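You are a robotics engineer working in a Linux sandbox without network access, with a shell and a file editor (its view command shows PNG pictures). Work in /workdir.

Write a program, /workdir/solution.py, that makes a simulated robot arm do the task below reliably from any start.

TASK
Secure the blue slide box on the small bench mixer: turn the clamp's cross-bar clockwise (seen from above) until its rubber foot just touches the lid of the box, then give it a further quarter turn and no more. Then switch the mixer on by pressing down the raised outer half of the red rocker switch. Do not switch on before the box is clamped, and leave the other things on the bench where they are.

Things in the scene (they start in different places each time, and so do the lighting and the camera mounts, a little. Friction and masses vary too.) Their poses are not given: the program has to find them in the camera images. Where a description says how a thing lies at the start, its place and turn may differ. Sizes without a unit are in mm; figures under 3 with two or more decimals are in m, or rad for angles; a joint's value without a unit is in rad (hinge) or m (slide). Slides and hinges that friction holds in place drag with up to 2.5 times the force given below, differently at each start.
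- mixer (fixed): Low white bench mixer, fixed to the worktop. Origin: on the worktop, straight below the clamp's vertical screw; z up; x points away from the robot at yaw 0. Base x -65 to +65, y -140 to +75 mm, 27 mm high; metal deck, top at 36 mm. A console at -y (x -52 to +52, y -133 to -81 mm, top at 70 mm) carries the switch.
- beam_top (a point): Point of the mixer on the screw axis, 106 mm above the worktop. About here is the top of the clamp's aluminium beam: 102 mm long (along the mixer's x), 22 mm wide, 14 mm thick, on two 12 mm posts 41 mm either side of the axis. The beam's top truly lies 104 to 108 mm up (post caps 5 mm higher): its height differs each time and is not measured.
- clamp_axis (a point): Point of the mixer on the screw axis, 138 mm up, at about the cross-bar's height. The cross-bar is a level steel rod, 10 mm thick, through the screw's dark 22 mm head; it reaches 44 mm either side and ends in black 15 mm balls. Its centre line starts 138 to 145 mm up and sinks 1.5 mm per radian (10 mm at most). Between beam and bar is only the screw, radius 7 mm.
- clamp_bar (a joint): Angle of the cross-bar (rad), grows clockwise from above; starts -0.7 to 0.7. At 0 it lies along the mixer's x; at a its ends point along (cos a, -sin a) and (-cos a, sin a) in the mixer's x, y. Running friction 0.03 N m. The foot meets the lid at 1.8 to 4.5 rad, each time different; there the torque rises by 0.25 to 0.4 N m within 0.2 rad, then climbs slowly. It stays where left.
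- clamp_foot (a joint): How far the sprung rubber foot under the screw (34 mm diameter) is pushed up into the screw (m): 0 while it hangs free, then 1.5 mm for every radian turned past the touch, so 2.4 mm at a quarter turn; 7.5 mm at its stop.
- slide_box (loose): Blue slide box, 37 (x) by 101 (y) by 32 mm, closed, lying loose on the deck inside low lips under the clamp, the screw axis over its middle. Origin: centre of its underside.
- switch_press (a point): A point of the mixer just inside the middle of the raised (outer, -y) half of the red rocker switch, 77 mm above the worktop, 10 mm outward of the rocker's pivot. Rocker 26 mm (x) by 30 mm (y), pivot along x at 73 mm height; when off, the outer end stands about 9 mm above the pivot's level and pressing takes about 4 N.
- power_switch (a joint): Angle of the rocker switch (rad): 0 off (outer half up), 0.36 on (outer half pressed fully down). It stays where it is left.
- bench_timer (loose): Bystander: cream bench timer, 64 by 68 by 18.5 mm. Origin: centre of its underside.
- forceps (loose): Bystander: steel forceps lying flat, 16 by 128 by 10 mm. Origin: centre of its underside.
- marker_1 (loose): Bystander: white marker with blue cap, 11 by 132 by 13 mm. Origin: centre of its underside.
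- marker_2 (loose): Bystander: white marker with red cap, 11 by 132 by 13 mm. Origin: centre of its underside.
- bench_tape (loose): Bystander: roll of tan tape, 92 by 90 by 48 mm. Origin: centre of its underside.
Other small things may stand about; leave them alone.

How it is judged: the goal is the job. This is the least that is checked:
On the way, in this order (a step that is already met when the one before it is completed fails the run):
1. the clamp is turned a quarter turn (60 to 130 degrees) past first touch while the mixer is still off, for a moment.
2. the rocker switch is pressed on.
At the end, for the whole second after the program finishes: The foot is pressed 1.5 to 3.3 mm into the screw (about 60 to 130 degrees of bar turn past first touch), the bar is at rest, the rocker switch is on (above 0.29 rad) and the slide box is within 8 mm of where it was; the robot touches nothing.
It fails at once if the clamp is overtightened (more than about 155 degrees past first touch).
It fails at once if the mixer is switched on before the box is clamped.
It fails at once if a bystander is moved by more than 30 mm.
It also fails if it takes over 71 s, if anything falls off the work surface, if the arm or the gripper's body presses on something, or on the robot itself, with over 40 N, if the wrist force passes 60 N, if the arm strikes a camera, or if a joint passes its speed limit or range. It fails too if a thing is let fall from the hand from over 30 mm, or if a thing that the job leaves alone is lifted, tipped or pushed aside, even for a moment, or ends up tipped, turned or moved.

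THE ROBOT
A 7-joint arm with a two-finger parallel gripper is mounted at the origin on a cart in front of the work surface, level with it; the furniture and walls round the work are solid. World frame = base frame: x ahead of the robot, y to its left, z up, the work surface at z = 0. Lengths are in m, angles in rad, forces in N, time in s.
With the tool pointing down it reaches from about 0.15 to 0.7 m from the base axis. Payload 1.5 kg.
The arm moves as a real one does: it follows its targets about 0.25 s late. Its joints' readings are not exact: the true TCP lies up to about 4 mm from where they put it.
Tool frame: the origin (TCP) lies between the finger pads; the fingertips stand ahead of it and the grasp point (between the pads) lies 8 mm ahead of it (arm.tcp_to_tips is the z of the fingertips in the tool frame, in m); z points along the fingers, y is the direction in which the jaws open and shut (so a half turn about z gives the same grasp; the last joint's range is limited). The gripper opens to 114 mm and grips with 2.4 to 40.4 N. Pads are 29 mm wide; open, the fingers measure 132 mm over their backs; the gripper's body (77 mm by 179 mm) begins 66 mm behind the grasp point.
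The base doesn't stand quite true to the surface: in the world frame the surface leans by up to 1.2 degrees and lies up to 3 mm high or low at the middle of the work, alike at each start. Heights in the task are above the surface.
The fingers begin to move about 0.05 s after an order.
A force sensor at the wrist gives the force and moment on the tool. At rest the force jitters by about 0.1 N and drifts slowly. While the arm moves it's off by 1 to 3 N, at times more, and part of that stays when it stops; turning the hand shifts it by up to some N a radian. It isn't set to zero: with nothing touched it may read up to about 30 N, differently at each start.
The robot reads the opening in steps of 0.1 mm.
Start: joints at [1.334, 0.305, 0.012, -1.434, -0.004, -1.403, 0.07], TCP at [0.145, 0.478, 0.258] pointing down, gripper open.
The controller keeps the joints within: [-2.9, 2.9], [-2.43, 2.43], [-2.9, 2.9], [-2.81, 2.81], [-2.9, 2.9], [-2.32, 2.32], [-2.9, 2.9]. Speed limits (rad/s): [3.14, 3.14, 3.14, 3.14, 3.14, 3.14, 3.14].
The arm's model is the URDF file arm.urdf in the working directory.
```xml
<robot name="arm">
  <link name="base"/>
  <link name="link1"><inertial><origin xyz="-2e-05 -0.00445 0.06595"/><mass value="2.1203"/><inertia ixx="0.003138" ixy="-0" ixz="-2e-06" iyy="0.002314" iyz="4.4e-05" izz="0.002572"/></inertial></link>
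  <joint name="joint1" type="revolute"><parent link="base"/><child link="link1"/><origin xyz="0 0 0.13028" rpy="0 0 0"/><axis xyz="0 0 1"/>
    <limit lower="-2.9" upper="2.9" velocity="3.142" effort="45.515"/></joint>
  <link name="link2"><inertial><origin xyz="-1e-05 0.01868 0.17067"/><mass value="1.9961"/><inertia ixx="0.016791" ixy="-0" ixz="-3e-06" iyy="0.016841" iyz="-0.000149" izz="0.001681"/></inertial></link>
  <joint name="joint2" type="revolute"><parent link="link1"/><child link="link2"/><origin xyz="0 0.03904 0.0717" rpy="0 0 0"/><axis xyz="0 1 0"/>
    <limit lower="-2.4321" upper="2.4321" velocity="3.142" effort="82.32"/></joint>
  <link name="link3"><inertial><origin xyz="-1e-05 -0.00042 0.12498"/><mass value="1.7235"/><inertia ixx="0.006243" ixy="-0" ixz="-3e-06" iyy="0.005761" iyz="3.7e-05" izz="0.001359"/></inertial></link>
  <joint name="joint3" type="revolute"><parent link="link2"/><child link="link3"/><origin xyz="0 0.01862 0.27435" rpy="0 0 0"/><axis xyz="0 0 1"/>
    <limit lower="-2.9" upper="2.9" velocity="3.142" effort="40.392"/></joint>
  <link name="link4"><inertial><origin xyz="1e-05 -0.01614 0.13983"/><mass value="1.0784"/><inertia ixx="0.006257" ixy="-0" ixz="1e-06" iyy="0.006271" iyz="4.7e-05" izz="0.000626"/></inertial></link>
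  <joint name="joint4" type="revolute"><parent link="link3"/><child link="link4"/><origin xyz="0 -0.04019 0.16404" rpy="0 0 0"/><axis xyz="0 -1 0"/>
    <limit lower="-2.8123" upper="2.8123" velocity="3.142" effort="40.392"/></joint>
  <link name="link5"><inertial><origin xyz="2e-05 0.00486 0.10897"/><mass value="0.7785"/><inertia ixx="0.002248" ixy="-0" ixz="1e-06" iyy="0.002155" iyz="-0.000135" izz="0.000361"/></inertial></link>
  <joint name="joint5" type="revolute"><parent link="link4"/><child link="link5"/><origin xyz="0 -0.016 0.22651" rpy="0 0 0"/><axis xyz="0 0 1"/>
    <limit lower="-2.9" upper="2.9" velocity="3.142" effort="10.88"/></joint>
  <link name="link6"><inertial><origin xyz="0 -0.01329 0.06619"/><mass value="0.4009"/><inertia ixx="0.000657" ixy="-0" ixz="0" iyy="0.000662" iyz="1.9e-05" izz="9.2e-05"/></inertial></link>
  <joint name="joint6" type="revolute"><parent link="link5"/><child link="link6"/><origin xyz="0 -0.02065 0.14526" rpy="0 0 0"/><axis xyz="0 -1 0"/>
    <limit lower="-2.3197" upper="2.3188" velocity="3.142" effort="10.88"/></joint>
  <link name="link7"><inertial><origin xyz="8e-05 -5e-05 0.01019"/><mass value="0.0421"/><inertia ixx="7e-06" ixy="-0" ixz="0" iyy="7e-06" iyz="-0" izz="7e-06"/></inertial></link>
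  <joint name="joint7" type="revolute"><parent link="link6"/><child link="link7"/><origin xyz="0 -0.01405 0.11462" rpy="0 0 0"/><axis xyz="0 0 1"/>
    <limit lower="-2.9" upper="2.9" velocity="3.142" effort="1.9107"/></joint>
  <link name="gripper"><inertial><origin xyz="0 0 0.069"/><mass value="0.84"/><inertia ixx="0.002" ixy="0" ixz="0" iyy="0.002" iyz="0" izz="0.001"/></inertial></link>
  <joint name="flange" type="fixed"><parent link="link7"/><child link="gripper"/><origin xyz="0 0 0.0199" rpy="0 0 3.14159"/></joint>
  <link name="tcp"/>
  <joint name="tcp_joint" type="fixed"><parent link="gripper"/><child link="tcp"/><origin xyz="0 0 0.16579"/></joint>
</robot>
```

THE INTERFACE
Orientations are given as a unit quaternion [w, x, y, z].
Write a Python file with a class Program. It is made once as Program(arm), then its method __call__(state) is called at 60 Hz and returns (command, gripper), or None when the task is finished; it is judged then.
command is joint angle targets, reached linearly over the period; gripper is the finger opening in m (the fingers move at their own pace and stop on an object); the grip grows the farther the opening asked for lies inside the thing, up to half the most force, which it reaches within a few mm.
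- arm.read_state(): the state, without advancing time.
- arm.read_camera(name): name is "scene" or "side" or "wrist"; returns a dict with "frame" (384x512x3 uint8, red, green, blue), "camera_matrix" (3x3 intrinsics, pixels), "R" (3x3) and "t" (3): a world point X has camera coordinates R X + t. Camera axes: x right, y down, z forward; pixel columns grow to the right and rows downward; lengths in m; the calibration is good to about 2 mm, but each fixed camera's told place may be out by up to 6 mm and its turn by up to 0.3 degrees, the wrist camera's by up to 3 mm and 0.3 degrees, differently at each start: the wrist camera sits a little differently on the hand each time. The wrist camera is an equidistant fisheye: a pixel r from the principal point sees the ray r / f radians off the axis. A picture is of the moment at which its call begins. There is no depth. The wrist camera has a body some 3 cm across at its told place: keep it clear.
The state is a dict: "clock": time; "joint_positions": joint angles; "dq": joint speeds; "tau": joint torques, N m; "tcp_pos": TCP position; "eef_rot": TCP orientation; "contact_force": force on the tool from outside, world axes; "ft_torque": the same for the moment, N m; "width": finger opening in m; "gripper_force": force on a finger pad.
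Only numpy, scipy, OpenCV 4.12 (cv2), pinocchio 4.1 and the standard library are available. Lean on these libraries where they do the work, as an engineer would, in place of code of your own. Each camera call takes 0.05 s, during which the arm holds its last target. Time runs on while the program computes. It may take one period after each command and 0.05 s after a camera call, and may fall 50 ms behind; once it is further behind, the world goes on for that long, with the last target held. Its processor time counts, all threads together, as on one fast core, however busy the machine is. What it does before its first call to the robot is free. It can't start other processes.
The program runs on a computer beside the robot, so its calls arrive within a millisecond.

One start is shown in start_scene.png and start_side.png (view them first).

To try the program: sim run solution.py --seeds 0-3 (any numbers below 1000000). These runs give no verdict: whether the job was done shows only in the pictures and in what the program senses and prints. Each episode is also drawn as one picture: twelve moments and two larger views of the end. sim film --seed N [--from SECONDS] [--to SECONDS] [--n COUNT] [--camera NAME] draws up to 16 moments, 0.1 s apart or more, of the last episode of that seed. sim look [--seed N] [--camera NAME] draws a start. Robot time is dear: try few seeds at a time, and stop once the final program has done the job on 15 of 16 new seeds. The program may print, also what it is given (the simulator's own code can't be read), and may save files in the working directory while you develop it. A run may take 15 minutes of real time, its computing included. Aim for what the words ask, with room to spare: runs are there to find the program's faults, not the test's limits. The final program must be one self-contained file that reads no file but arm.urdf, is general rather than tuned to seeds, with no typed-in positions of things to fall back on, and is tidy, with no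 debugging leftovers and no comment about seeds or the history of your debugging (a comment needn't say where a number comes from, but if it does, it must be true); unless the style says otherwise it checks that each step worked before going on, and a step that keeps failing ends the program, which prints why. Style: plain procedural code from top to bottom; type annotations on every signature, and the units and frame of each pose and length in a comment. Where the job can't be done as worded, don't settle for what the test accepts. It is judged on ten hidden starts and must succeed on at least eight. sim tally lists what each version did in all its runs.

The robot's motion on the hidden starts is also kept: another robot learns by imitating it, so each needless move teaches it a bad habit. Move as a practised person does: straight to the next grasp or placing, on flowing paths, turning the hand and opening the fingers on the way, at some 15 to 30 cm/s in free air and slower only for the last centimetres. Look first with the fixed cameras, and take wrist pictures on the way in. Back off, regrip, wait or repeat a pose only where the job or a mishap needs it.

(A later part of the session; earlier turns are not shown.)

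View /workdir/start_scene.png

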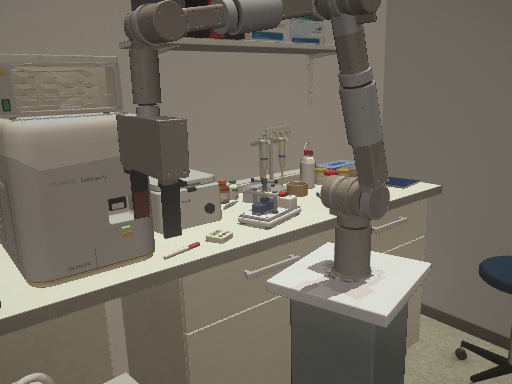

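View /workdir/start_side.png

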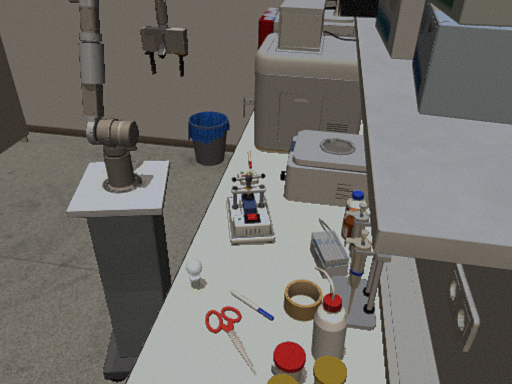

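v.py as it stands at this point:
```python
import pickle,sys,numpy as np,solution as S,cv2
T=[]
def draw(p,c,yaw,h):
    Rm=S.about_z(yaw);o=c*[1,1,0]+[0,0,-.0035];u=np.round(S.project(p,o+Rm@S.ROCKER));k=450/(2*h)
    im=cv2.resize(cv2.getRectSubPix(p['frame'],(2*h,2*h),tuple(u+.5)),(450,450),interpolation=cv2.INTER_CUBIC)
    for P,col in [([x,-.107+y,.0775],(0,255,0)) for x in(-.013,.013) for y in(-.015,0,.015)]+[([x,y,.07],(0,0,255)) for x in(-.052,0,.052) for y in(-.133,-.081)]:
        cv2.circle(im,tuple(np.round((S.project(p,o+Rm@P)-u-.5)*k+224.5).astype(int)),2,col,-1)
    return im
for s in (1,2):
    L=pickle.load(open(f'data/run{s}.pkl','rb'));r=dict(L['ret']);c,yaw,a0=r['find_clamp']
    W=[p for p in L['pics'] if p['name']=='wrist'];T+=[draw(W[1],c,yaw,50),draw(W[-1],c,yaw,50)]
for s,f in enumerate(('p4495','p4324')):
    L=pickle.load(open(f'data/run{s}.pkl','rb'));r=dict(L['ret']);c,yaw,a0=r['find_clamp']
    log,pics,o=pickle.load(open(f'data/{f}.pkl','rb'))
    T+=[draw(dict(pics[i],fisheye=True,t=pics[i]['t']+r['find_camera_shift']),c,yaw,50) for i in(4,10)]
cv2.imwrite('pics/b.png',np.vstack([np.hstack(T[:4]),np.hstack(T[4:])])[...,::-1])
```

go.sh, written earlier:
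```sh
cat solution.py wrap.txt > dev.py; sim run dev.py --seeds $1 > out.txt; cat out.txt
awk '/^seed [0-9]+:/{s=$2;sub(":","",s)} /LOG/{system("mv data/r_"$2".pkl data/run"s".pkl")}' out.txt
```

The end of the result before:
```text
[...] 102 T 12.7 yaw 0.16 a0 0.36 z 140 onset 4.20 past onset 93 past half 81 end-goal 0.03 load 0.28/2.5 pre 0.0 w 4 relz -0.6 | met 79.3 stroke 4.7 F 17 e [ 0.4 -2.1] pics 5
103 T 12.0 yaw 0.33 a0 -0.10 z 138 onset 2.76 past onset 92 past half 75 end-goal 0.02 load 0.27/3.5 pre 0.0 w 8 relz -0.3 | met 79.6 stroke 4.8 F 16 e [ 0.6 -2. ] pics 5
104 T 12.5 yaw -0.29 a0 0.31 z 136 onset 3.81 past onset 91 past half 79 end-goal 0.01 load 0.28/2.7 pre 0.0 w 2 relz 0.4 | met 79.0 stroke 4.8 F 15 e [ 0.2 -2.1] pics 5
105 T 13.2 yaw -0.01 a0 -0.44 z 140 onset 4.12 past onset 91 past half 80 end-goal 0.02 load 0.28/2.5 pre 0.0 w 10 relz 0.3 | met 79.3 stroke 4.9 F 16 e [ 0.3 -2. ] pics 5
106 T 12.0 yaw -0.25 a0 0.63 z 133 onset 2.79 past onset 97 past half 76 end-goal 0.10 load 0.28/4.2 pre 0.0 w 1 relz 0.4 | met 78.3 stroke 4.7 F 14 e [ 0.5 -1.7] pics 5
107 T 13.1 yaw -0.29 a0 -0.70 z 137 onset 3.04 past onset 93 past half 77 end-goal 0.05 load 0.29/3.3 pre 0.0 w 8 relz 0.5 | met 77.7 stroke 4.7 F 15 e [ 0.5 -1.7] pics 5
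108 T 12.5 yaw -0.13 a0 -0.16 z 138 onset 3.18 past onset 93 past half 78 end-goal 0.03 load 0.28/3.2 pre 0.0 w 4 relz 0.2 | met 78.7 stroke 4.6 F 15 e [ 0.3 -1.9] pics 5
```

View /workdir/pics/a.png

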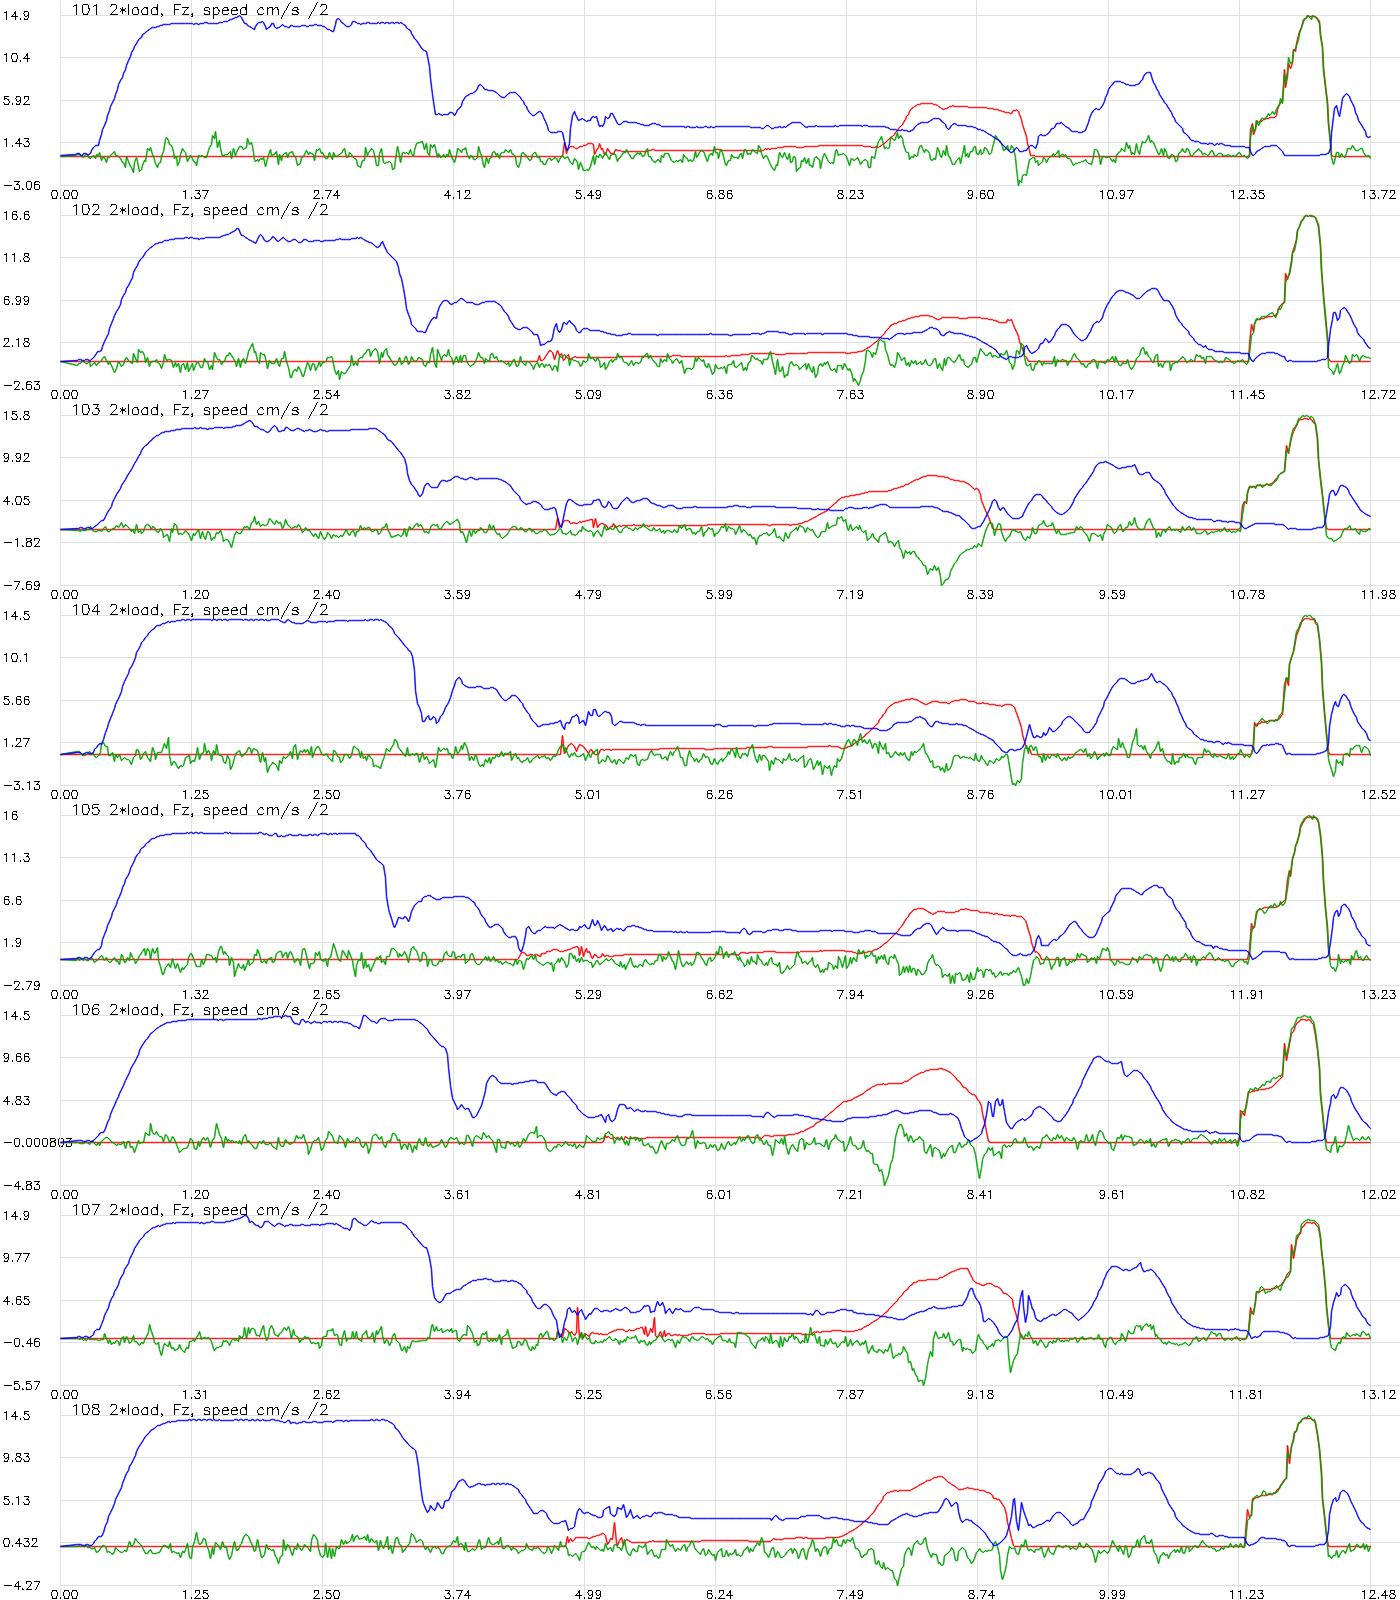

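```bash
cd /workdir; md5sum solution.py; sh go.sh 109-115 | grep -v -e printed -e drawn -e LOG; python an.py $(seq 109 115); sim run solution.py --seeds 116 | tee o2.txt; cp $(grep -o '/workdir/pics/.*png' o2.txt) pics/last.png
cat > v.py <<'E'
import pickle,numpy as np,solution as S,cv2
T=[]
for s in range(101,116):
    L=pickle.load(open(f'data/run{s}.pkl','rb'));c,yaw,a0=dict(L['ret'])['find_clamp']
    u=S.project(L['pics'][0],c*[1,1,0]+S.about_z(yaw)@[0,-.05,.095])
    T.append(np.hstack([cv2.resize(cv2.getRectSubPix(p['frame'],(54,64),tuple(np.round(u)+.5)),None,fx=5,fy=5,interpolation=cv2.INTER_CUBIC) for p in(L['pics'][0],L['pics'][-1])]))
cv2.imwrite('pics/b.png',np.vstack([np.hstack(T[i*3:i*3+3]) for i in range(5)])[...,::-1])
E
python v.py; sim tally
```

View /workdir/pics/b.png

View /workdir/pics/last.png

View /workdir/pics/a.png

```text
880ec75896f83da12a708f1fc136aaed  solution.py
seed 109: ran (13.05 s)
  peaks (forces smoothed over 0.04 s; joint_speed as a share of its limit): {'wrist_N': 16.42, 'joint_speed': 0.47}
seed 110: ran (13.92 s)
  peaks (forces smoothed over 0.04 s; joint_speed as a share of its limit): {'wrist_N': 14.73, 'joint_speed': 0.42}
seed 111: ran (14.5 s)
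  peaks (forces smoothed over 0.04 s; joint_speed as a share of its limit): {'wrist_N': 16.13, 'joint_speed': 0.42}
seed 112: ran (13.82 s)
  peaks (forces smoothed over 0.04 s; joint_speed as a share of its limit): {'wrist_N': 16.26, 'joint_speed': 0.42}
seed 113: ran (14.42 s)
  peaks (forces smoothed over 0.04 s; joint_speed as a share of its limit): {'wrist_N': 13.33, 'joint_speed': 0.42}
seed 114: ran (13.57 s)
  peaks (forces smoothed over 0.04 s; joint_speed as a share of its limit): {'wrist_N': 15.73, 'joint_speed': 0.42}
seed 115: ran (14.05 s)
  peaks (forces smoothed over 0.04 s; joint_speed as a share of its limit): {'wrist_N': 13.71, 'joint_speed': 0.43}
7 run
109 T 11.7 yaw -0.15 a0 0.20 z 136 onset 2.44 past onset 92 past half 78 end-goal 0.02 load 0.29/2.8 pre 0.0 w 2 relz 0.7 | met 79.3 stroke 4.6 F 16 e [ 0.5 -1.6] pics 5
110 T 12.6 yaw -0.02 a0 -0.64 z 137 onset 2.30 past onset 94 past half 63 end-goal 0.03 load 0.29/3.7 pre 0.0 w 8 relz -0.4 | met 78.3 stroke 4.7 F 15 e [ 0.4 -1.9] pics 5
111 T 13.2 yaw -0.12 a0 -0.61 z 144 onset 3.98 past onset 92 past half 82 end-goal 0.03 load 0.28/2.3 pre 0.0 w 12 relz -0.3 | met 79.6 stroke 4.6 F 16 e [ 0.6 -1.6] pics 5
112 T 12.5 yaw -0.51 a0 0.61 z 132 onset 3.99 past onset 91 past half 77 end-goal -0.00 load 0.29/3.1 pre 0.0 w 0 relz 0.5 | met 79.9 stroke 5.3 F 17 e [ 0.4 -1.5] pics 5
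113 T 13.1 yaw -0.20 a0 -0.33 z 136 onset 3.22 past onset 96 past half 79 end-goal 0.07 load 0.29/3.5 pre 0.0 w 8 relz 0.6 | met 77.7 stroke 4.7 F 14 e [ 0.3 -2.1] pics 5
114 T 12.2 yaw -0.02 a0 0.04 z 137 onset 3.10 past onset 96 past half 80 end-goal 0.08 load 0.28/3.3 pre 0.0 w 6 relz 0.3 | met 79.6 stroke 4.9 F 17 e [ 1.2 -1.2] pics 5
115 T 12.7 yaw 0.29 a0 -0.07 z 138 onset 3.52 past onset 95 past half 79 end-goal 0.06 load 0.27/3.3 pre 0.0 w 8 relz 0.3 | met 78.4 stroke 4.7 F 15 e [-0.1 -2.4] pics 5
seed 116: ran (13.0 s)
  peaks (forces smoothed over 0.04 s; joint_speed as a share of its limit): {'wrist_N': 15.57, 'joint_speed': 0.43}
seed 116 drawn, picture: /workdir/pics/film_45_116.png
1 run
version 1, cap.py: 12 runs, on seeds 0-11; peak wrist force 0 N, highest fall 0 mm, largest shift of a thing to be left alone 0 mm
version 2, probe.py: 2 runs, on seeds 0-1; peak wrist force 2 N, highest fall 0 mm, largest shift of a thing to be left alone 0 mm
version 3, dev.py: 2 runs, on seeds 0-1; peak wrist force 7 N, highest fall 0 mm, largest shift of a thing to be left alone 0 mm
version 4, dev.py: 2 runs, on seeds 1-2; peak wrist force 18 N, highest fall 0 mm, largest shift of a thing to be left alone 0 mm
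version 5, dev.py: 4 runs, on seeds 0-3; peak wrist force 29 N, highest fall 0 mm, largest shift of a thing to be left alone 0 mm
version 6, dev.py: 6 runs, on seeds 1,3-4,7-8,10; peak wrist force 17 N, highest fall 0 mm, largest shift of a thing to be left alone 0 mm
version 7, dev.py: 1 runs, on seeds 4; peak wrist force 14 N, highest fall 0 mm, largest shift of a thing to be left alone 0 mm
version 8, dev.py: 15 runs, on seeds 101-115; peak wrist force 17 N, highest fall 0 mm, largest shift of a thing to be left alone 4 mm
version 9, solution.py as it stands: 1 runs, on seeds 116; peak wrist force 16 N, highest fall 0 mm, largest shift of a thing to be left alone 0 mm
```

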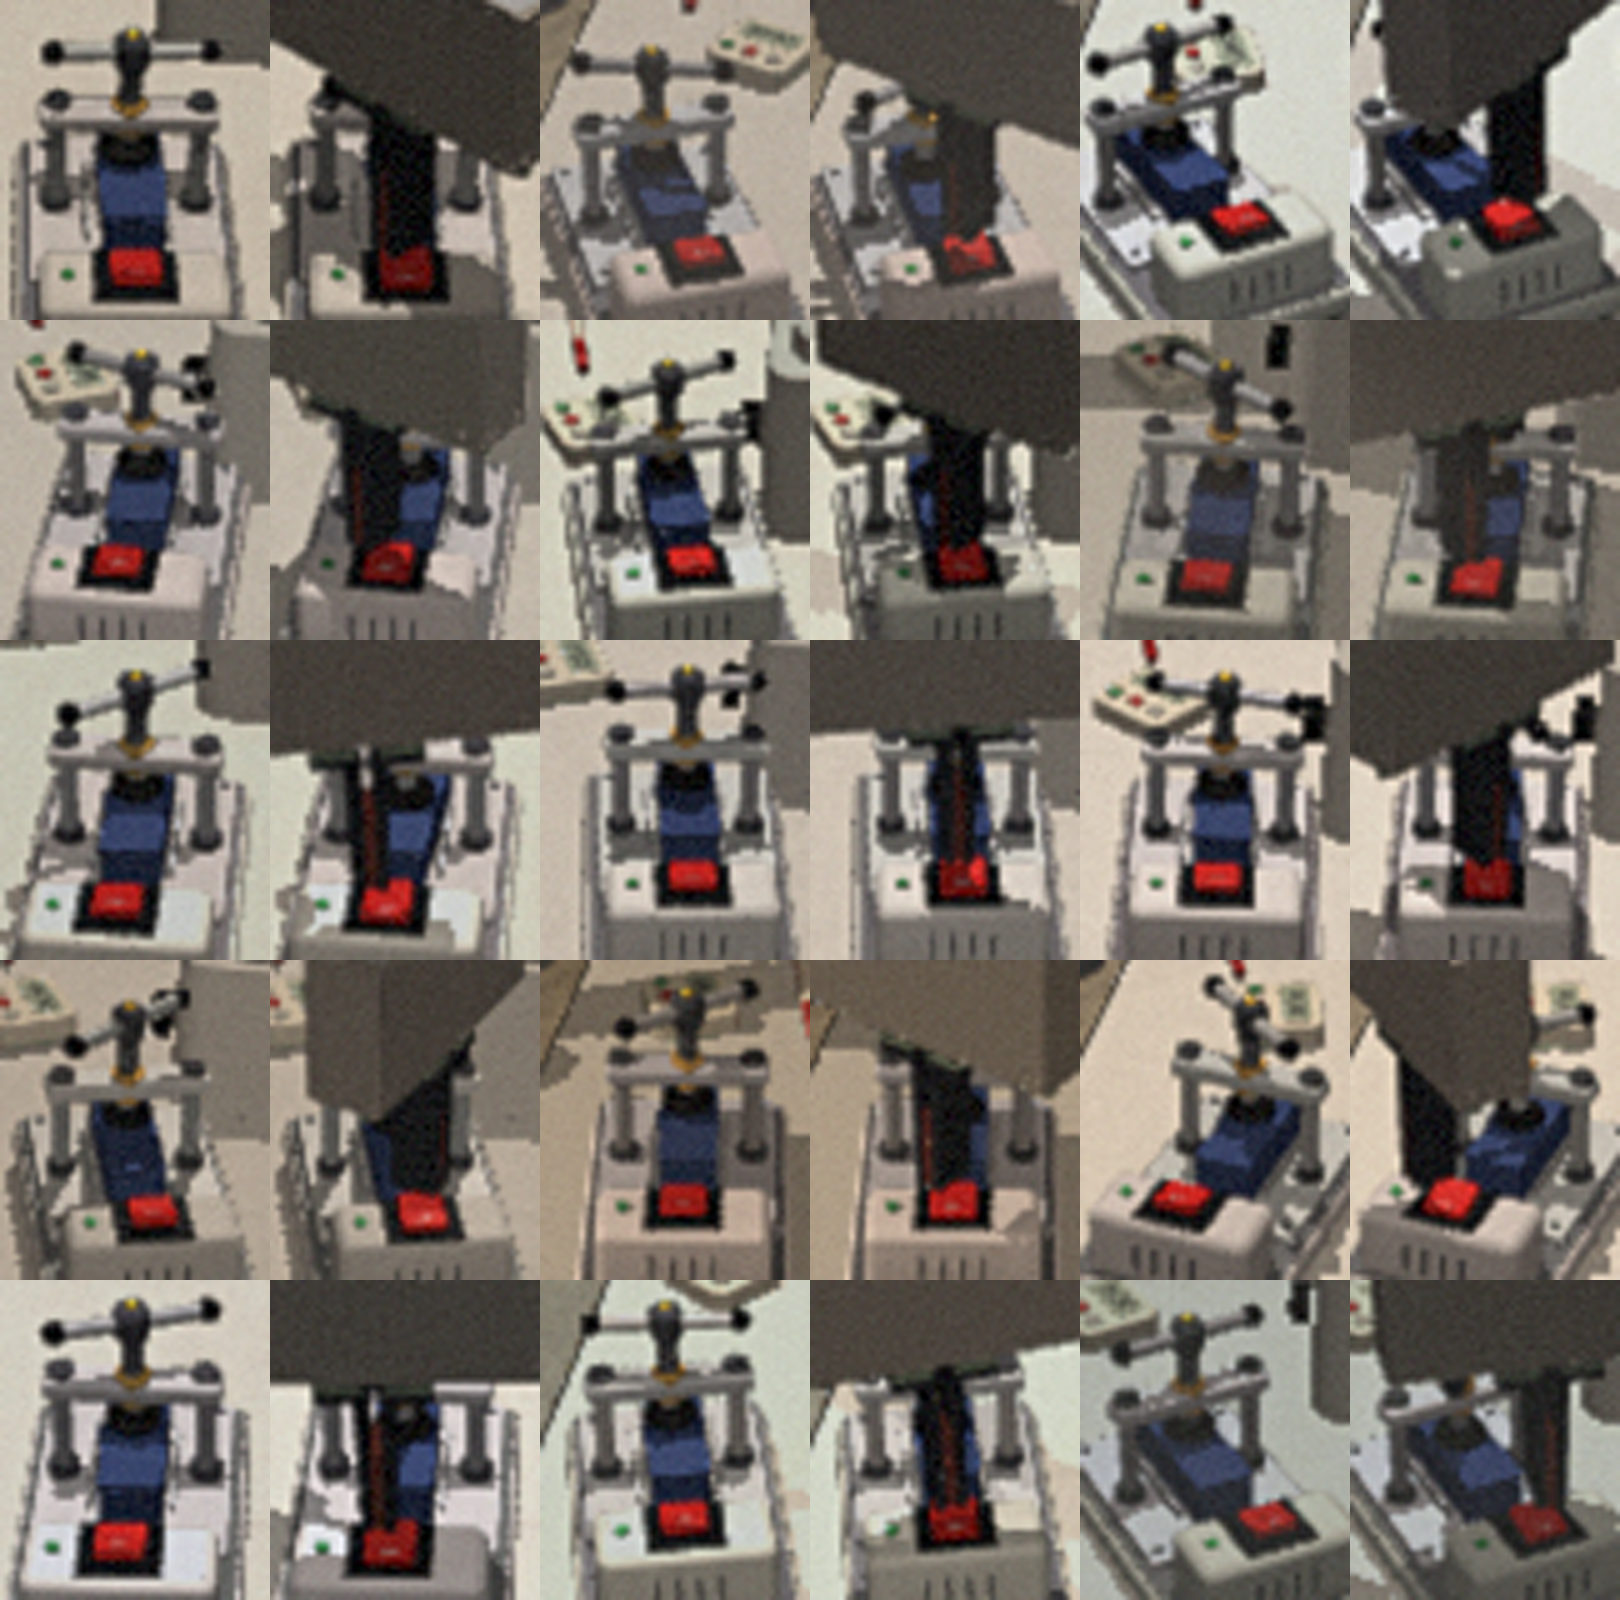

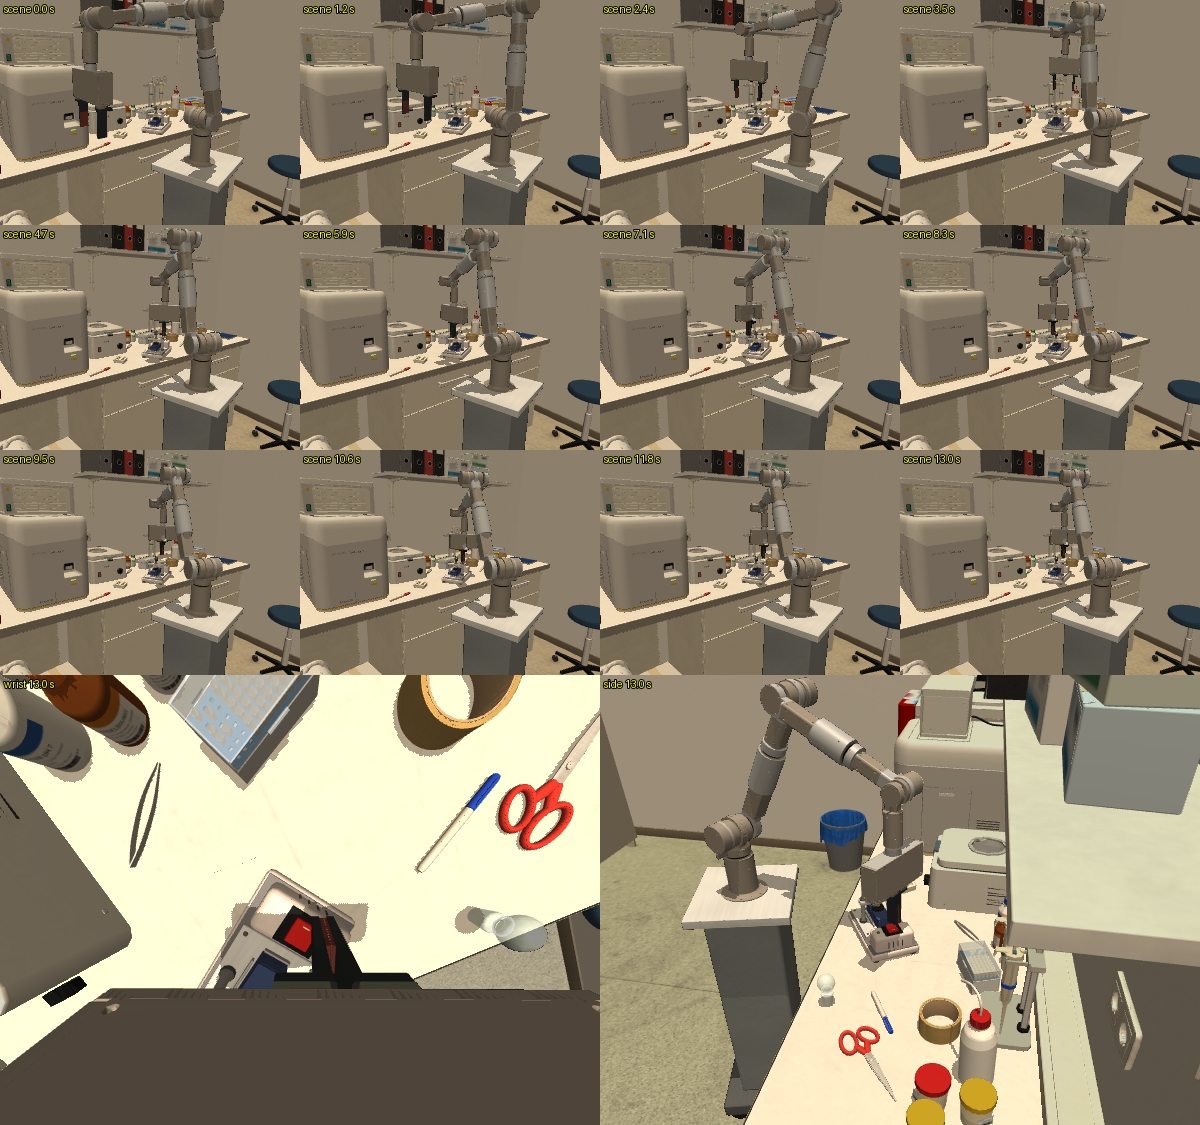

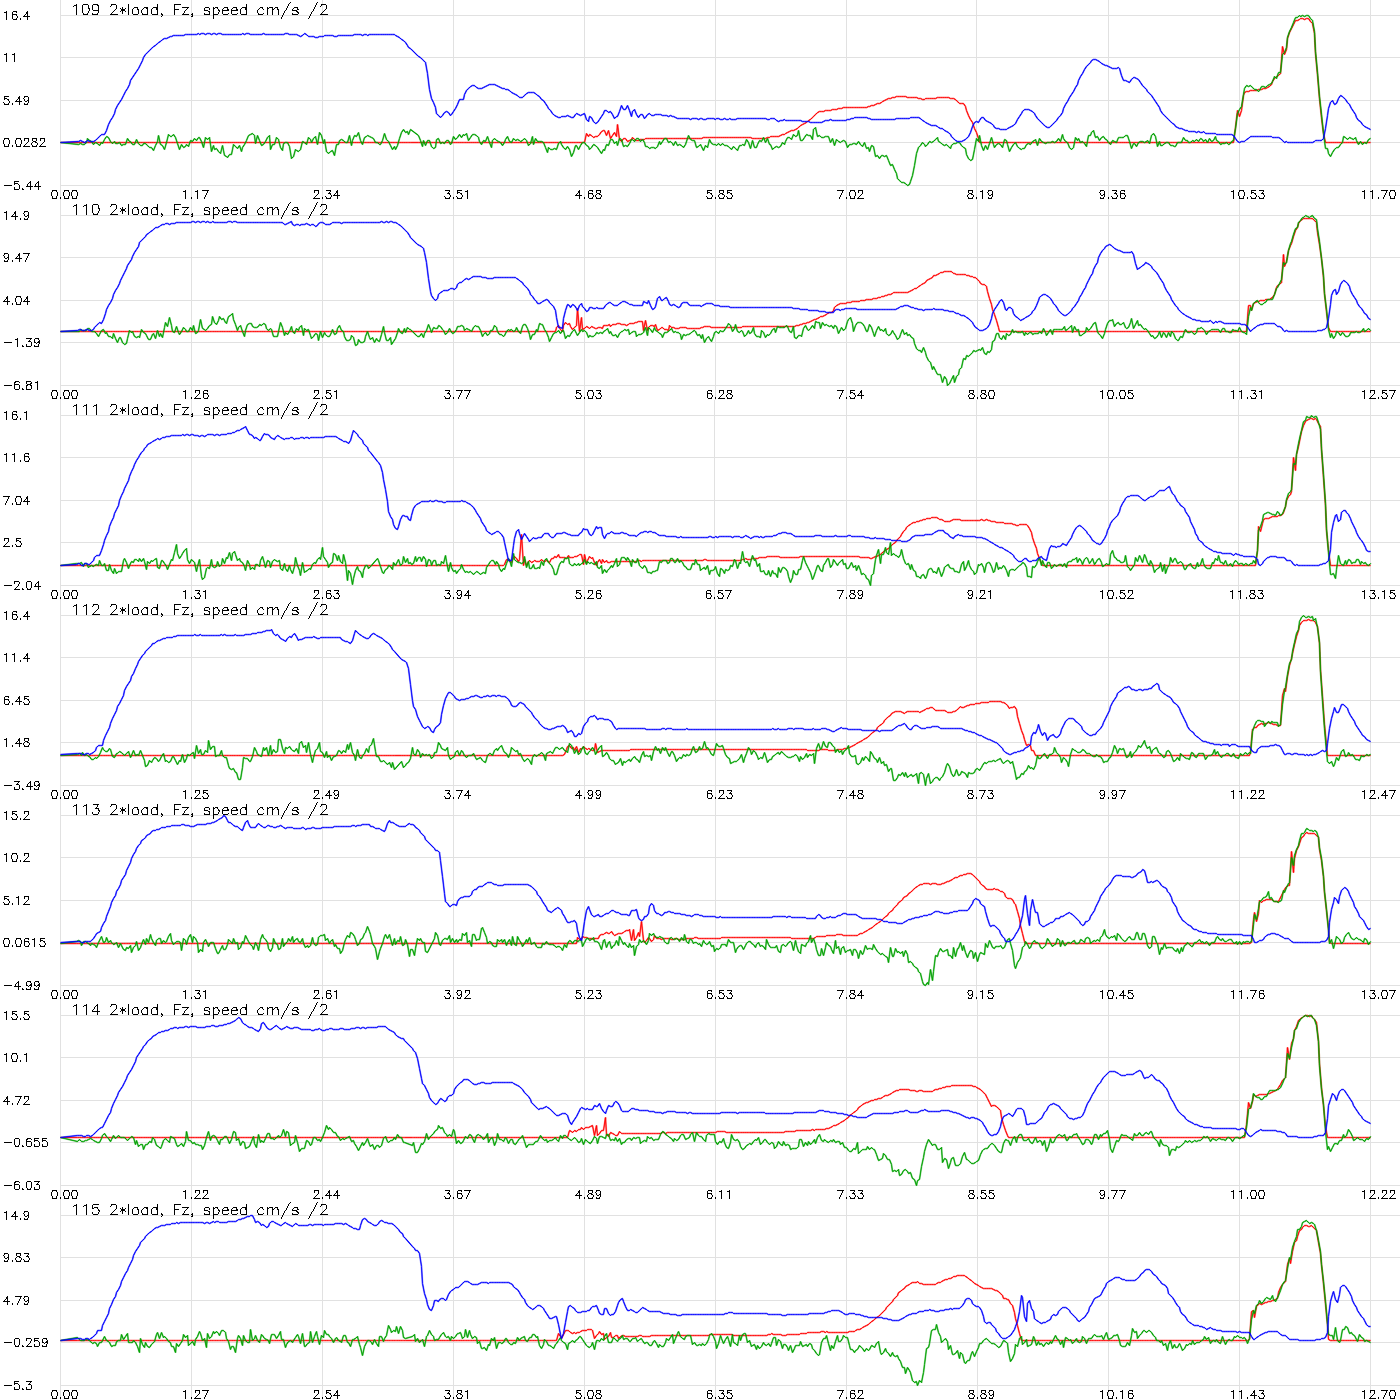

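```bash
cd /workdir; sim tally dev.py | tail -20; cat > v.py <<'E'
import pickle,numpy as np,solution as S,cv2
T=[]
for s in range(101,116):
    L=pickle.load(open(f'data/run{s}.pkl','rb'));a,b=[p['frame'][130:384,160:400].astype(np.float32) for p in(L['pics'][0],L['pics'][-1])]
    b*=np.median(a/(b+.1));d=np.abs(cv2.GaussianBlur(a-b,None,.7)).max(2);im=a*.5;im[...,1]+=np.clip((d-7)*12,0,255)
    im=cv2.resize(np.clip(im,0,255).astype(np.uint8),None,fx=1.66,fy=1.66);cv2.putText(im,str(s),(3,20),0,.7,(255,255,255),2);T.append(im)
cv2.imwrite('pics/b.png',np.vstack([np.hstack(T[i*5:i*5+5]) for i in range(3)])[...,::-1])
E
python v.py
```

View /workdir/pics/b.png

```text
version 1, cap.py: 12 runs, on seeds 0-11; peak wrist force 0 N, highest fall 0 mm, largest shift of a thing to be left alone 0 mm
version 2, probe.py: 2 runs, on seeds 0-1; peak wrist force 2 N, highest fall 0 mm, largest shift of a thing to be left alone 0 mm
version 3, dev.py: 2 runs, on seeds 0-1; peak wrist force 7 N, highest fall 0 mm, largest shift of a thing to be left alone 0 mm
version 4, dev.py: 2 runs, on seeds 1-2; peak wrist force 18 N, highest fall 0 mm, largest shift of a thing to be left alone 0 mm
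version 5, dev.py: 4 runs, on seeds 0-3; peak wrist force 29 N, highest fall 0 mm, largest shift of a thing to be left alone 0 mm
version 6, dev.py: 6 runs, on seeds 1,3-4,7-8,10; peak wrist force 17 N, highest fall 0 mm, largest shift of a thing to be left alone 0 mm
version 7, dev.py: 1 runs, on seeds 4; peak wrist force 14 N, highest fall 0 mm, largest shift of a thing to be left alone 0 mm
version 8, dev.py as it stands: 15 runs, on seeds 101-115; peak wrist force 17 N, highest fall 0 mm, largest shift of a thing to be left alone 4 mm
version 9, solution.py: 1 runs, on seeds 116; peak wrist force 16 N, highest fall 0 mm, largest shift of a thing to be left alone 0 mm
```

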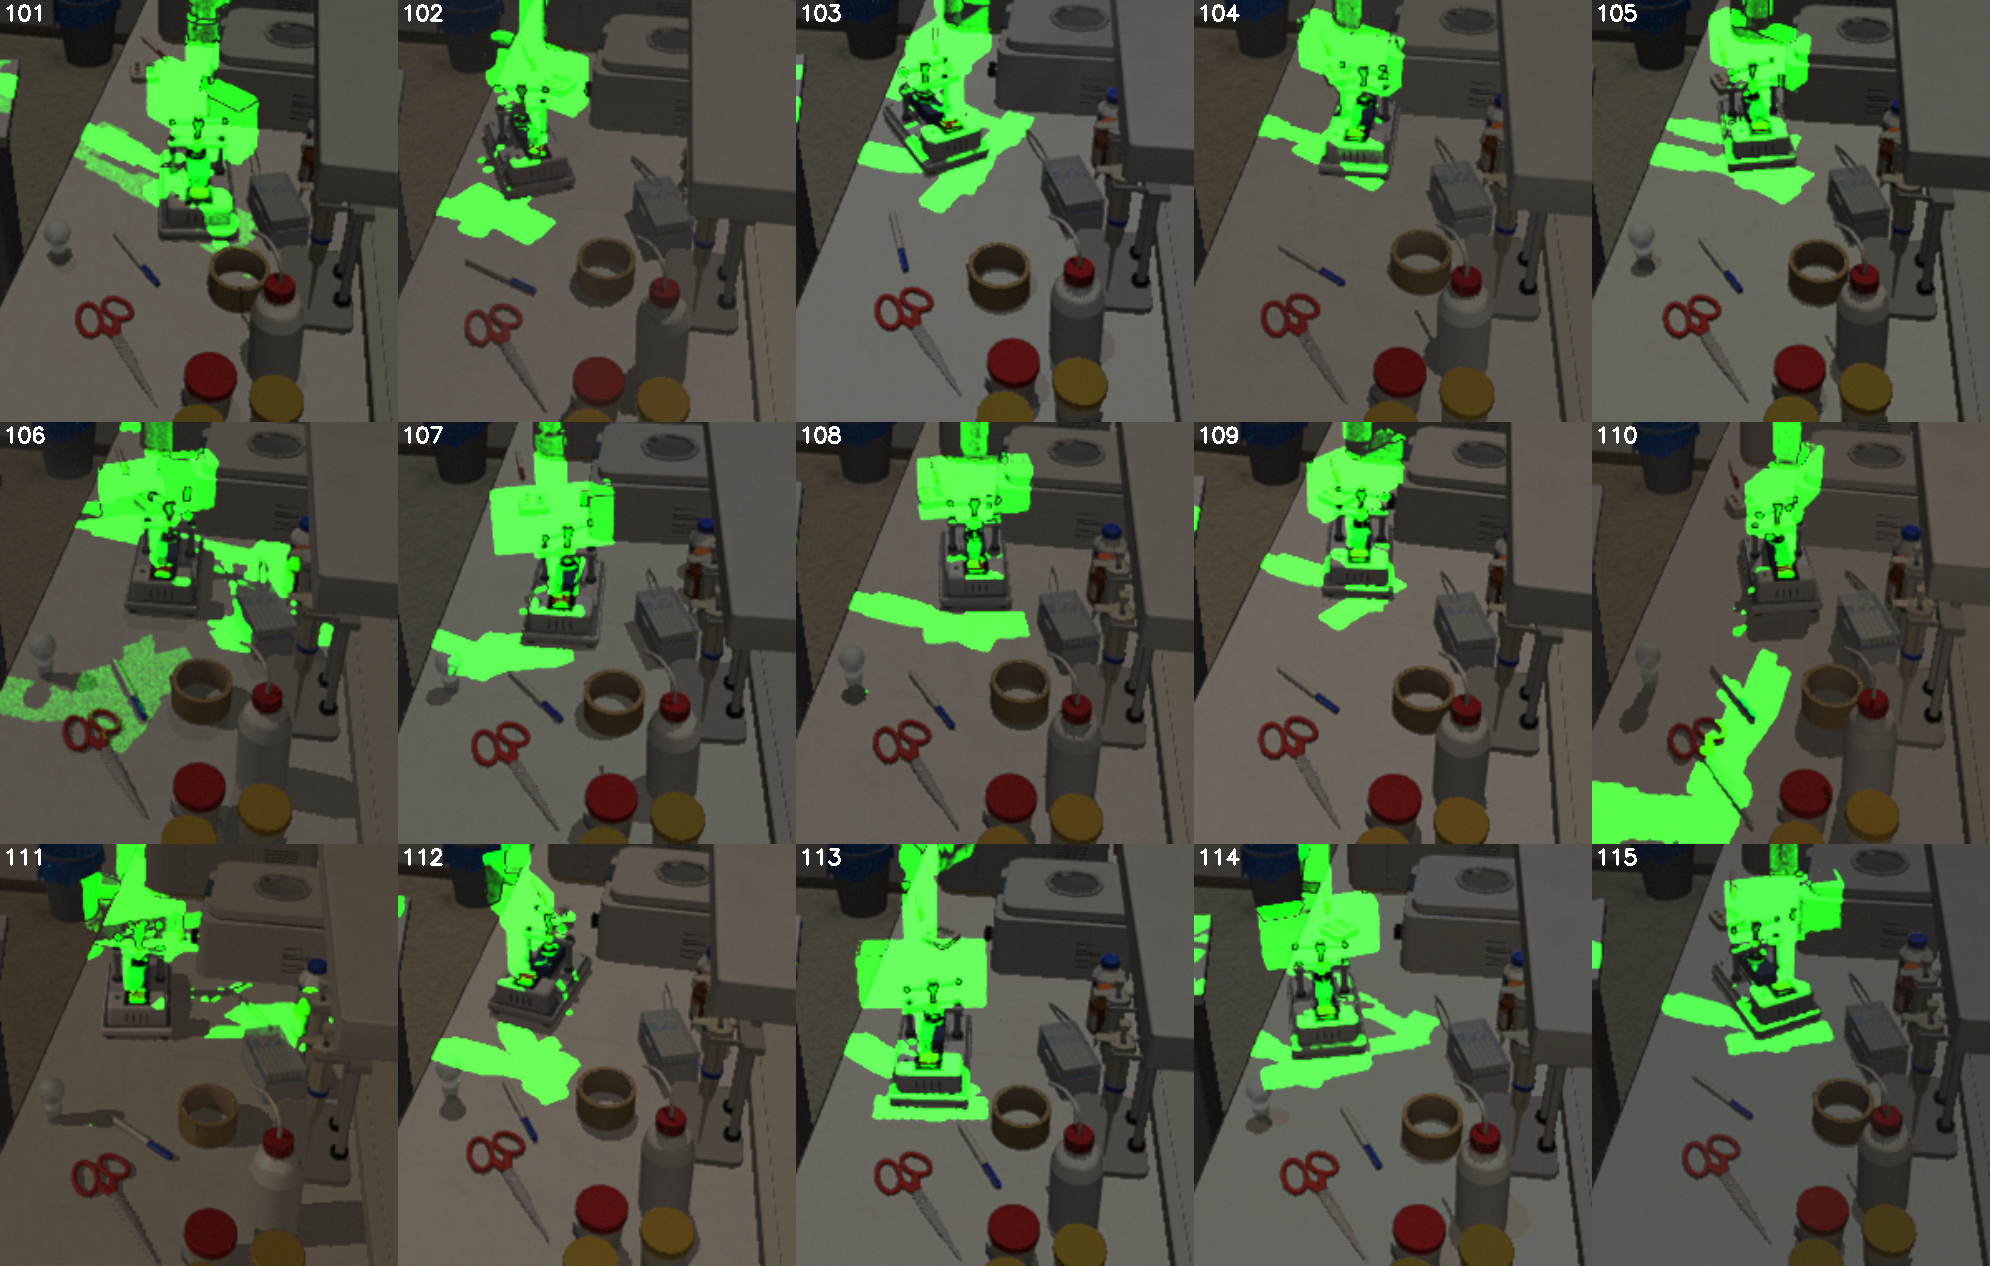

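```bash
cd /workdir; cat > v.py <<'E'
import pickle,numpy as np,solution as S,cv2
np.set_printoptions(precision=4,suppress=True)
L=pickle.load(open('data/run102.pkl','rb'));p=L['pics'];u=np.array([160+102/1.66,130+38/1.66]);m=S.back_project(p[0],u,.003);print('marker',m)
cv2.imwrite('pics/b.png',np.hstack([cv2.resize(q['frame'][132:182,200:250],None,fx=12,fy=12,interpolation=cv2.INTER_NEAREST) for q in(p[0],p[-1])])[...,::-1])
t=np.array([l['tcp_pos'] for l in L['log']])-[0,0,.019];print('closest fingertip',np.linalg.norm(t-m,axis=1).min())
for s in range(101,116):
    L=pickle.load(open(f'data/run{s}.pkl','rb'));print(s,'lowest tips off the switch %.3f'%min(l['tcp_pos'][2]-.019 for l in L['log'] if l['tag'] and not l['tag'].startswith('switch')),end='; ')
E
python v.py
```

View /workdir/pics/b.png

```text
marker [0.3805 0.2657 0.003 ]
closest fingertip 0.2853507469987881
101 lowest tips off the switch 0.115; 102 lowest tips off the switch 0.115; 103 lowest tips off the switch 0.114; 104 lowest tips off the switch 0.114; 105 lowest tips off the switch 0.115; 106 lowest tips off the switch 0.114; 107 lowest tips off the switch 0.114; 108 lowest tips off the switch 0.114; 109 lowest tips off the switch 0.115; 110 lowest tips off the switch 0.114; 111 lowest tips off the switch 0.115; 112 lowest tips off the switch 0.114; 113 lowest tips off the switch 0.114; 114 lowest tips off the switch 0.114; 115 lowest tips off the switch 0.115;
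```

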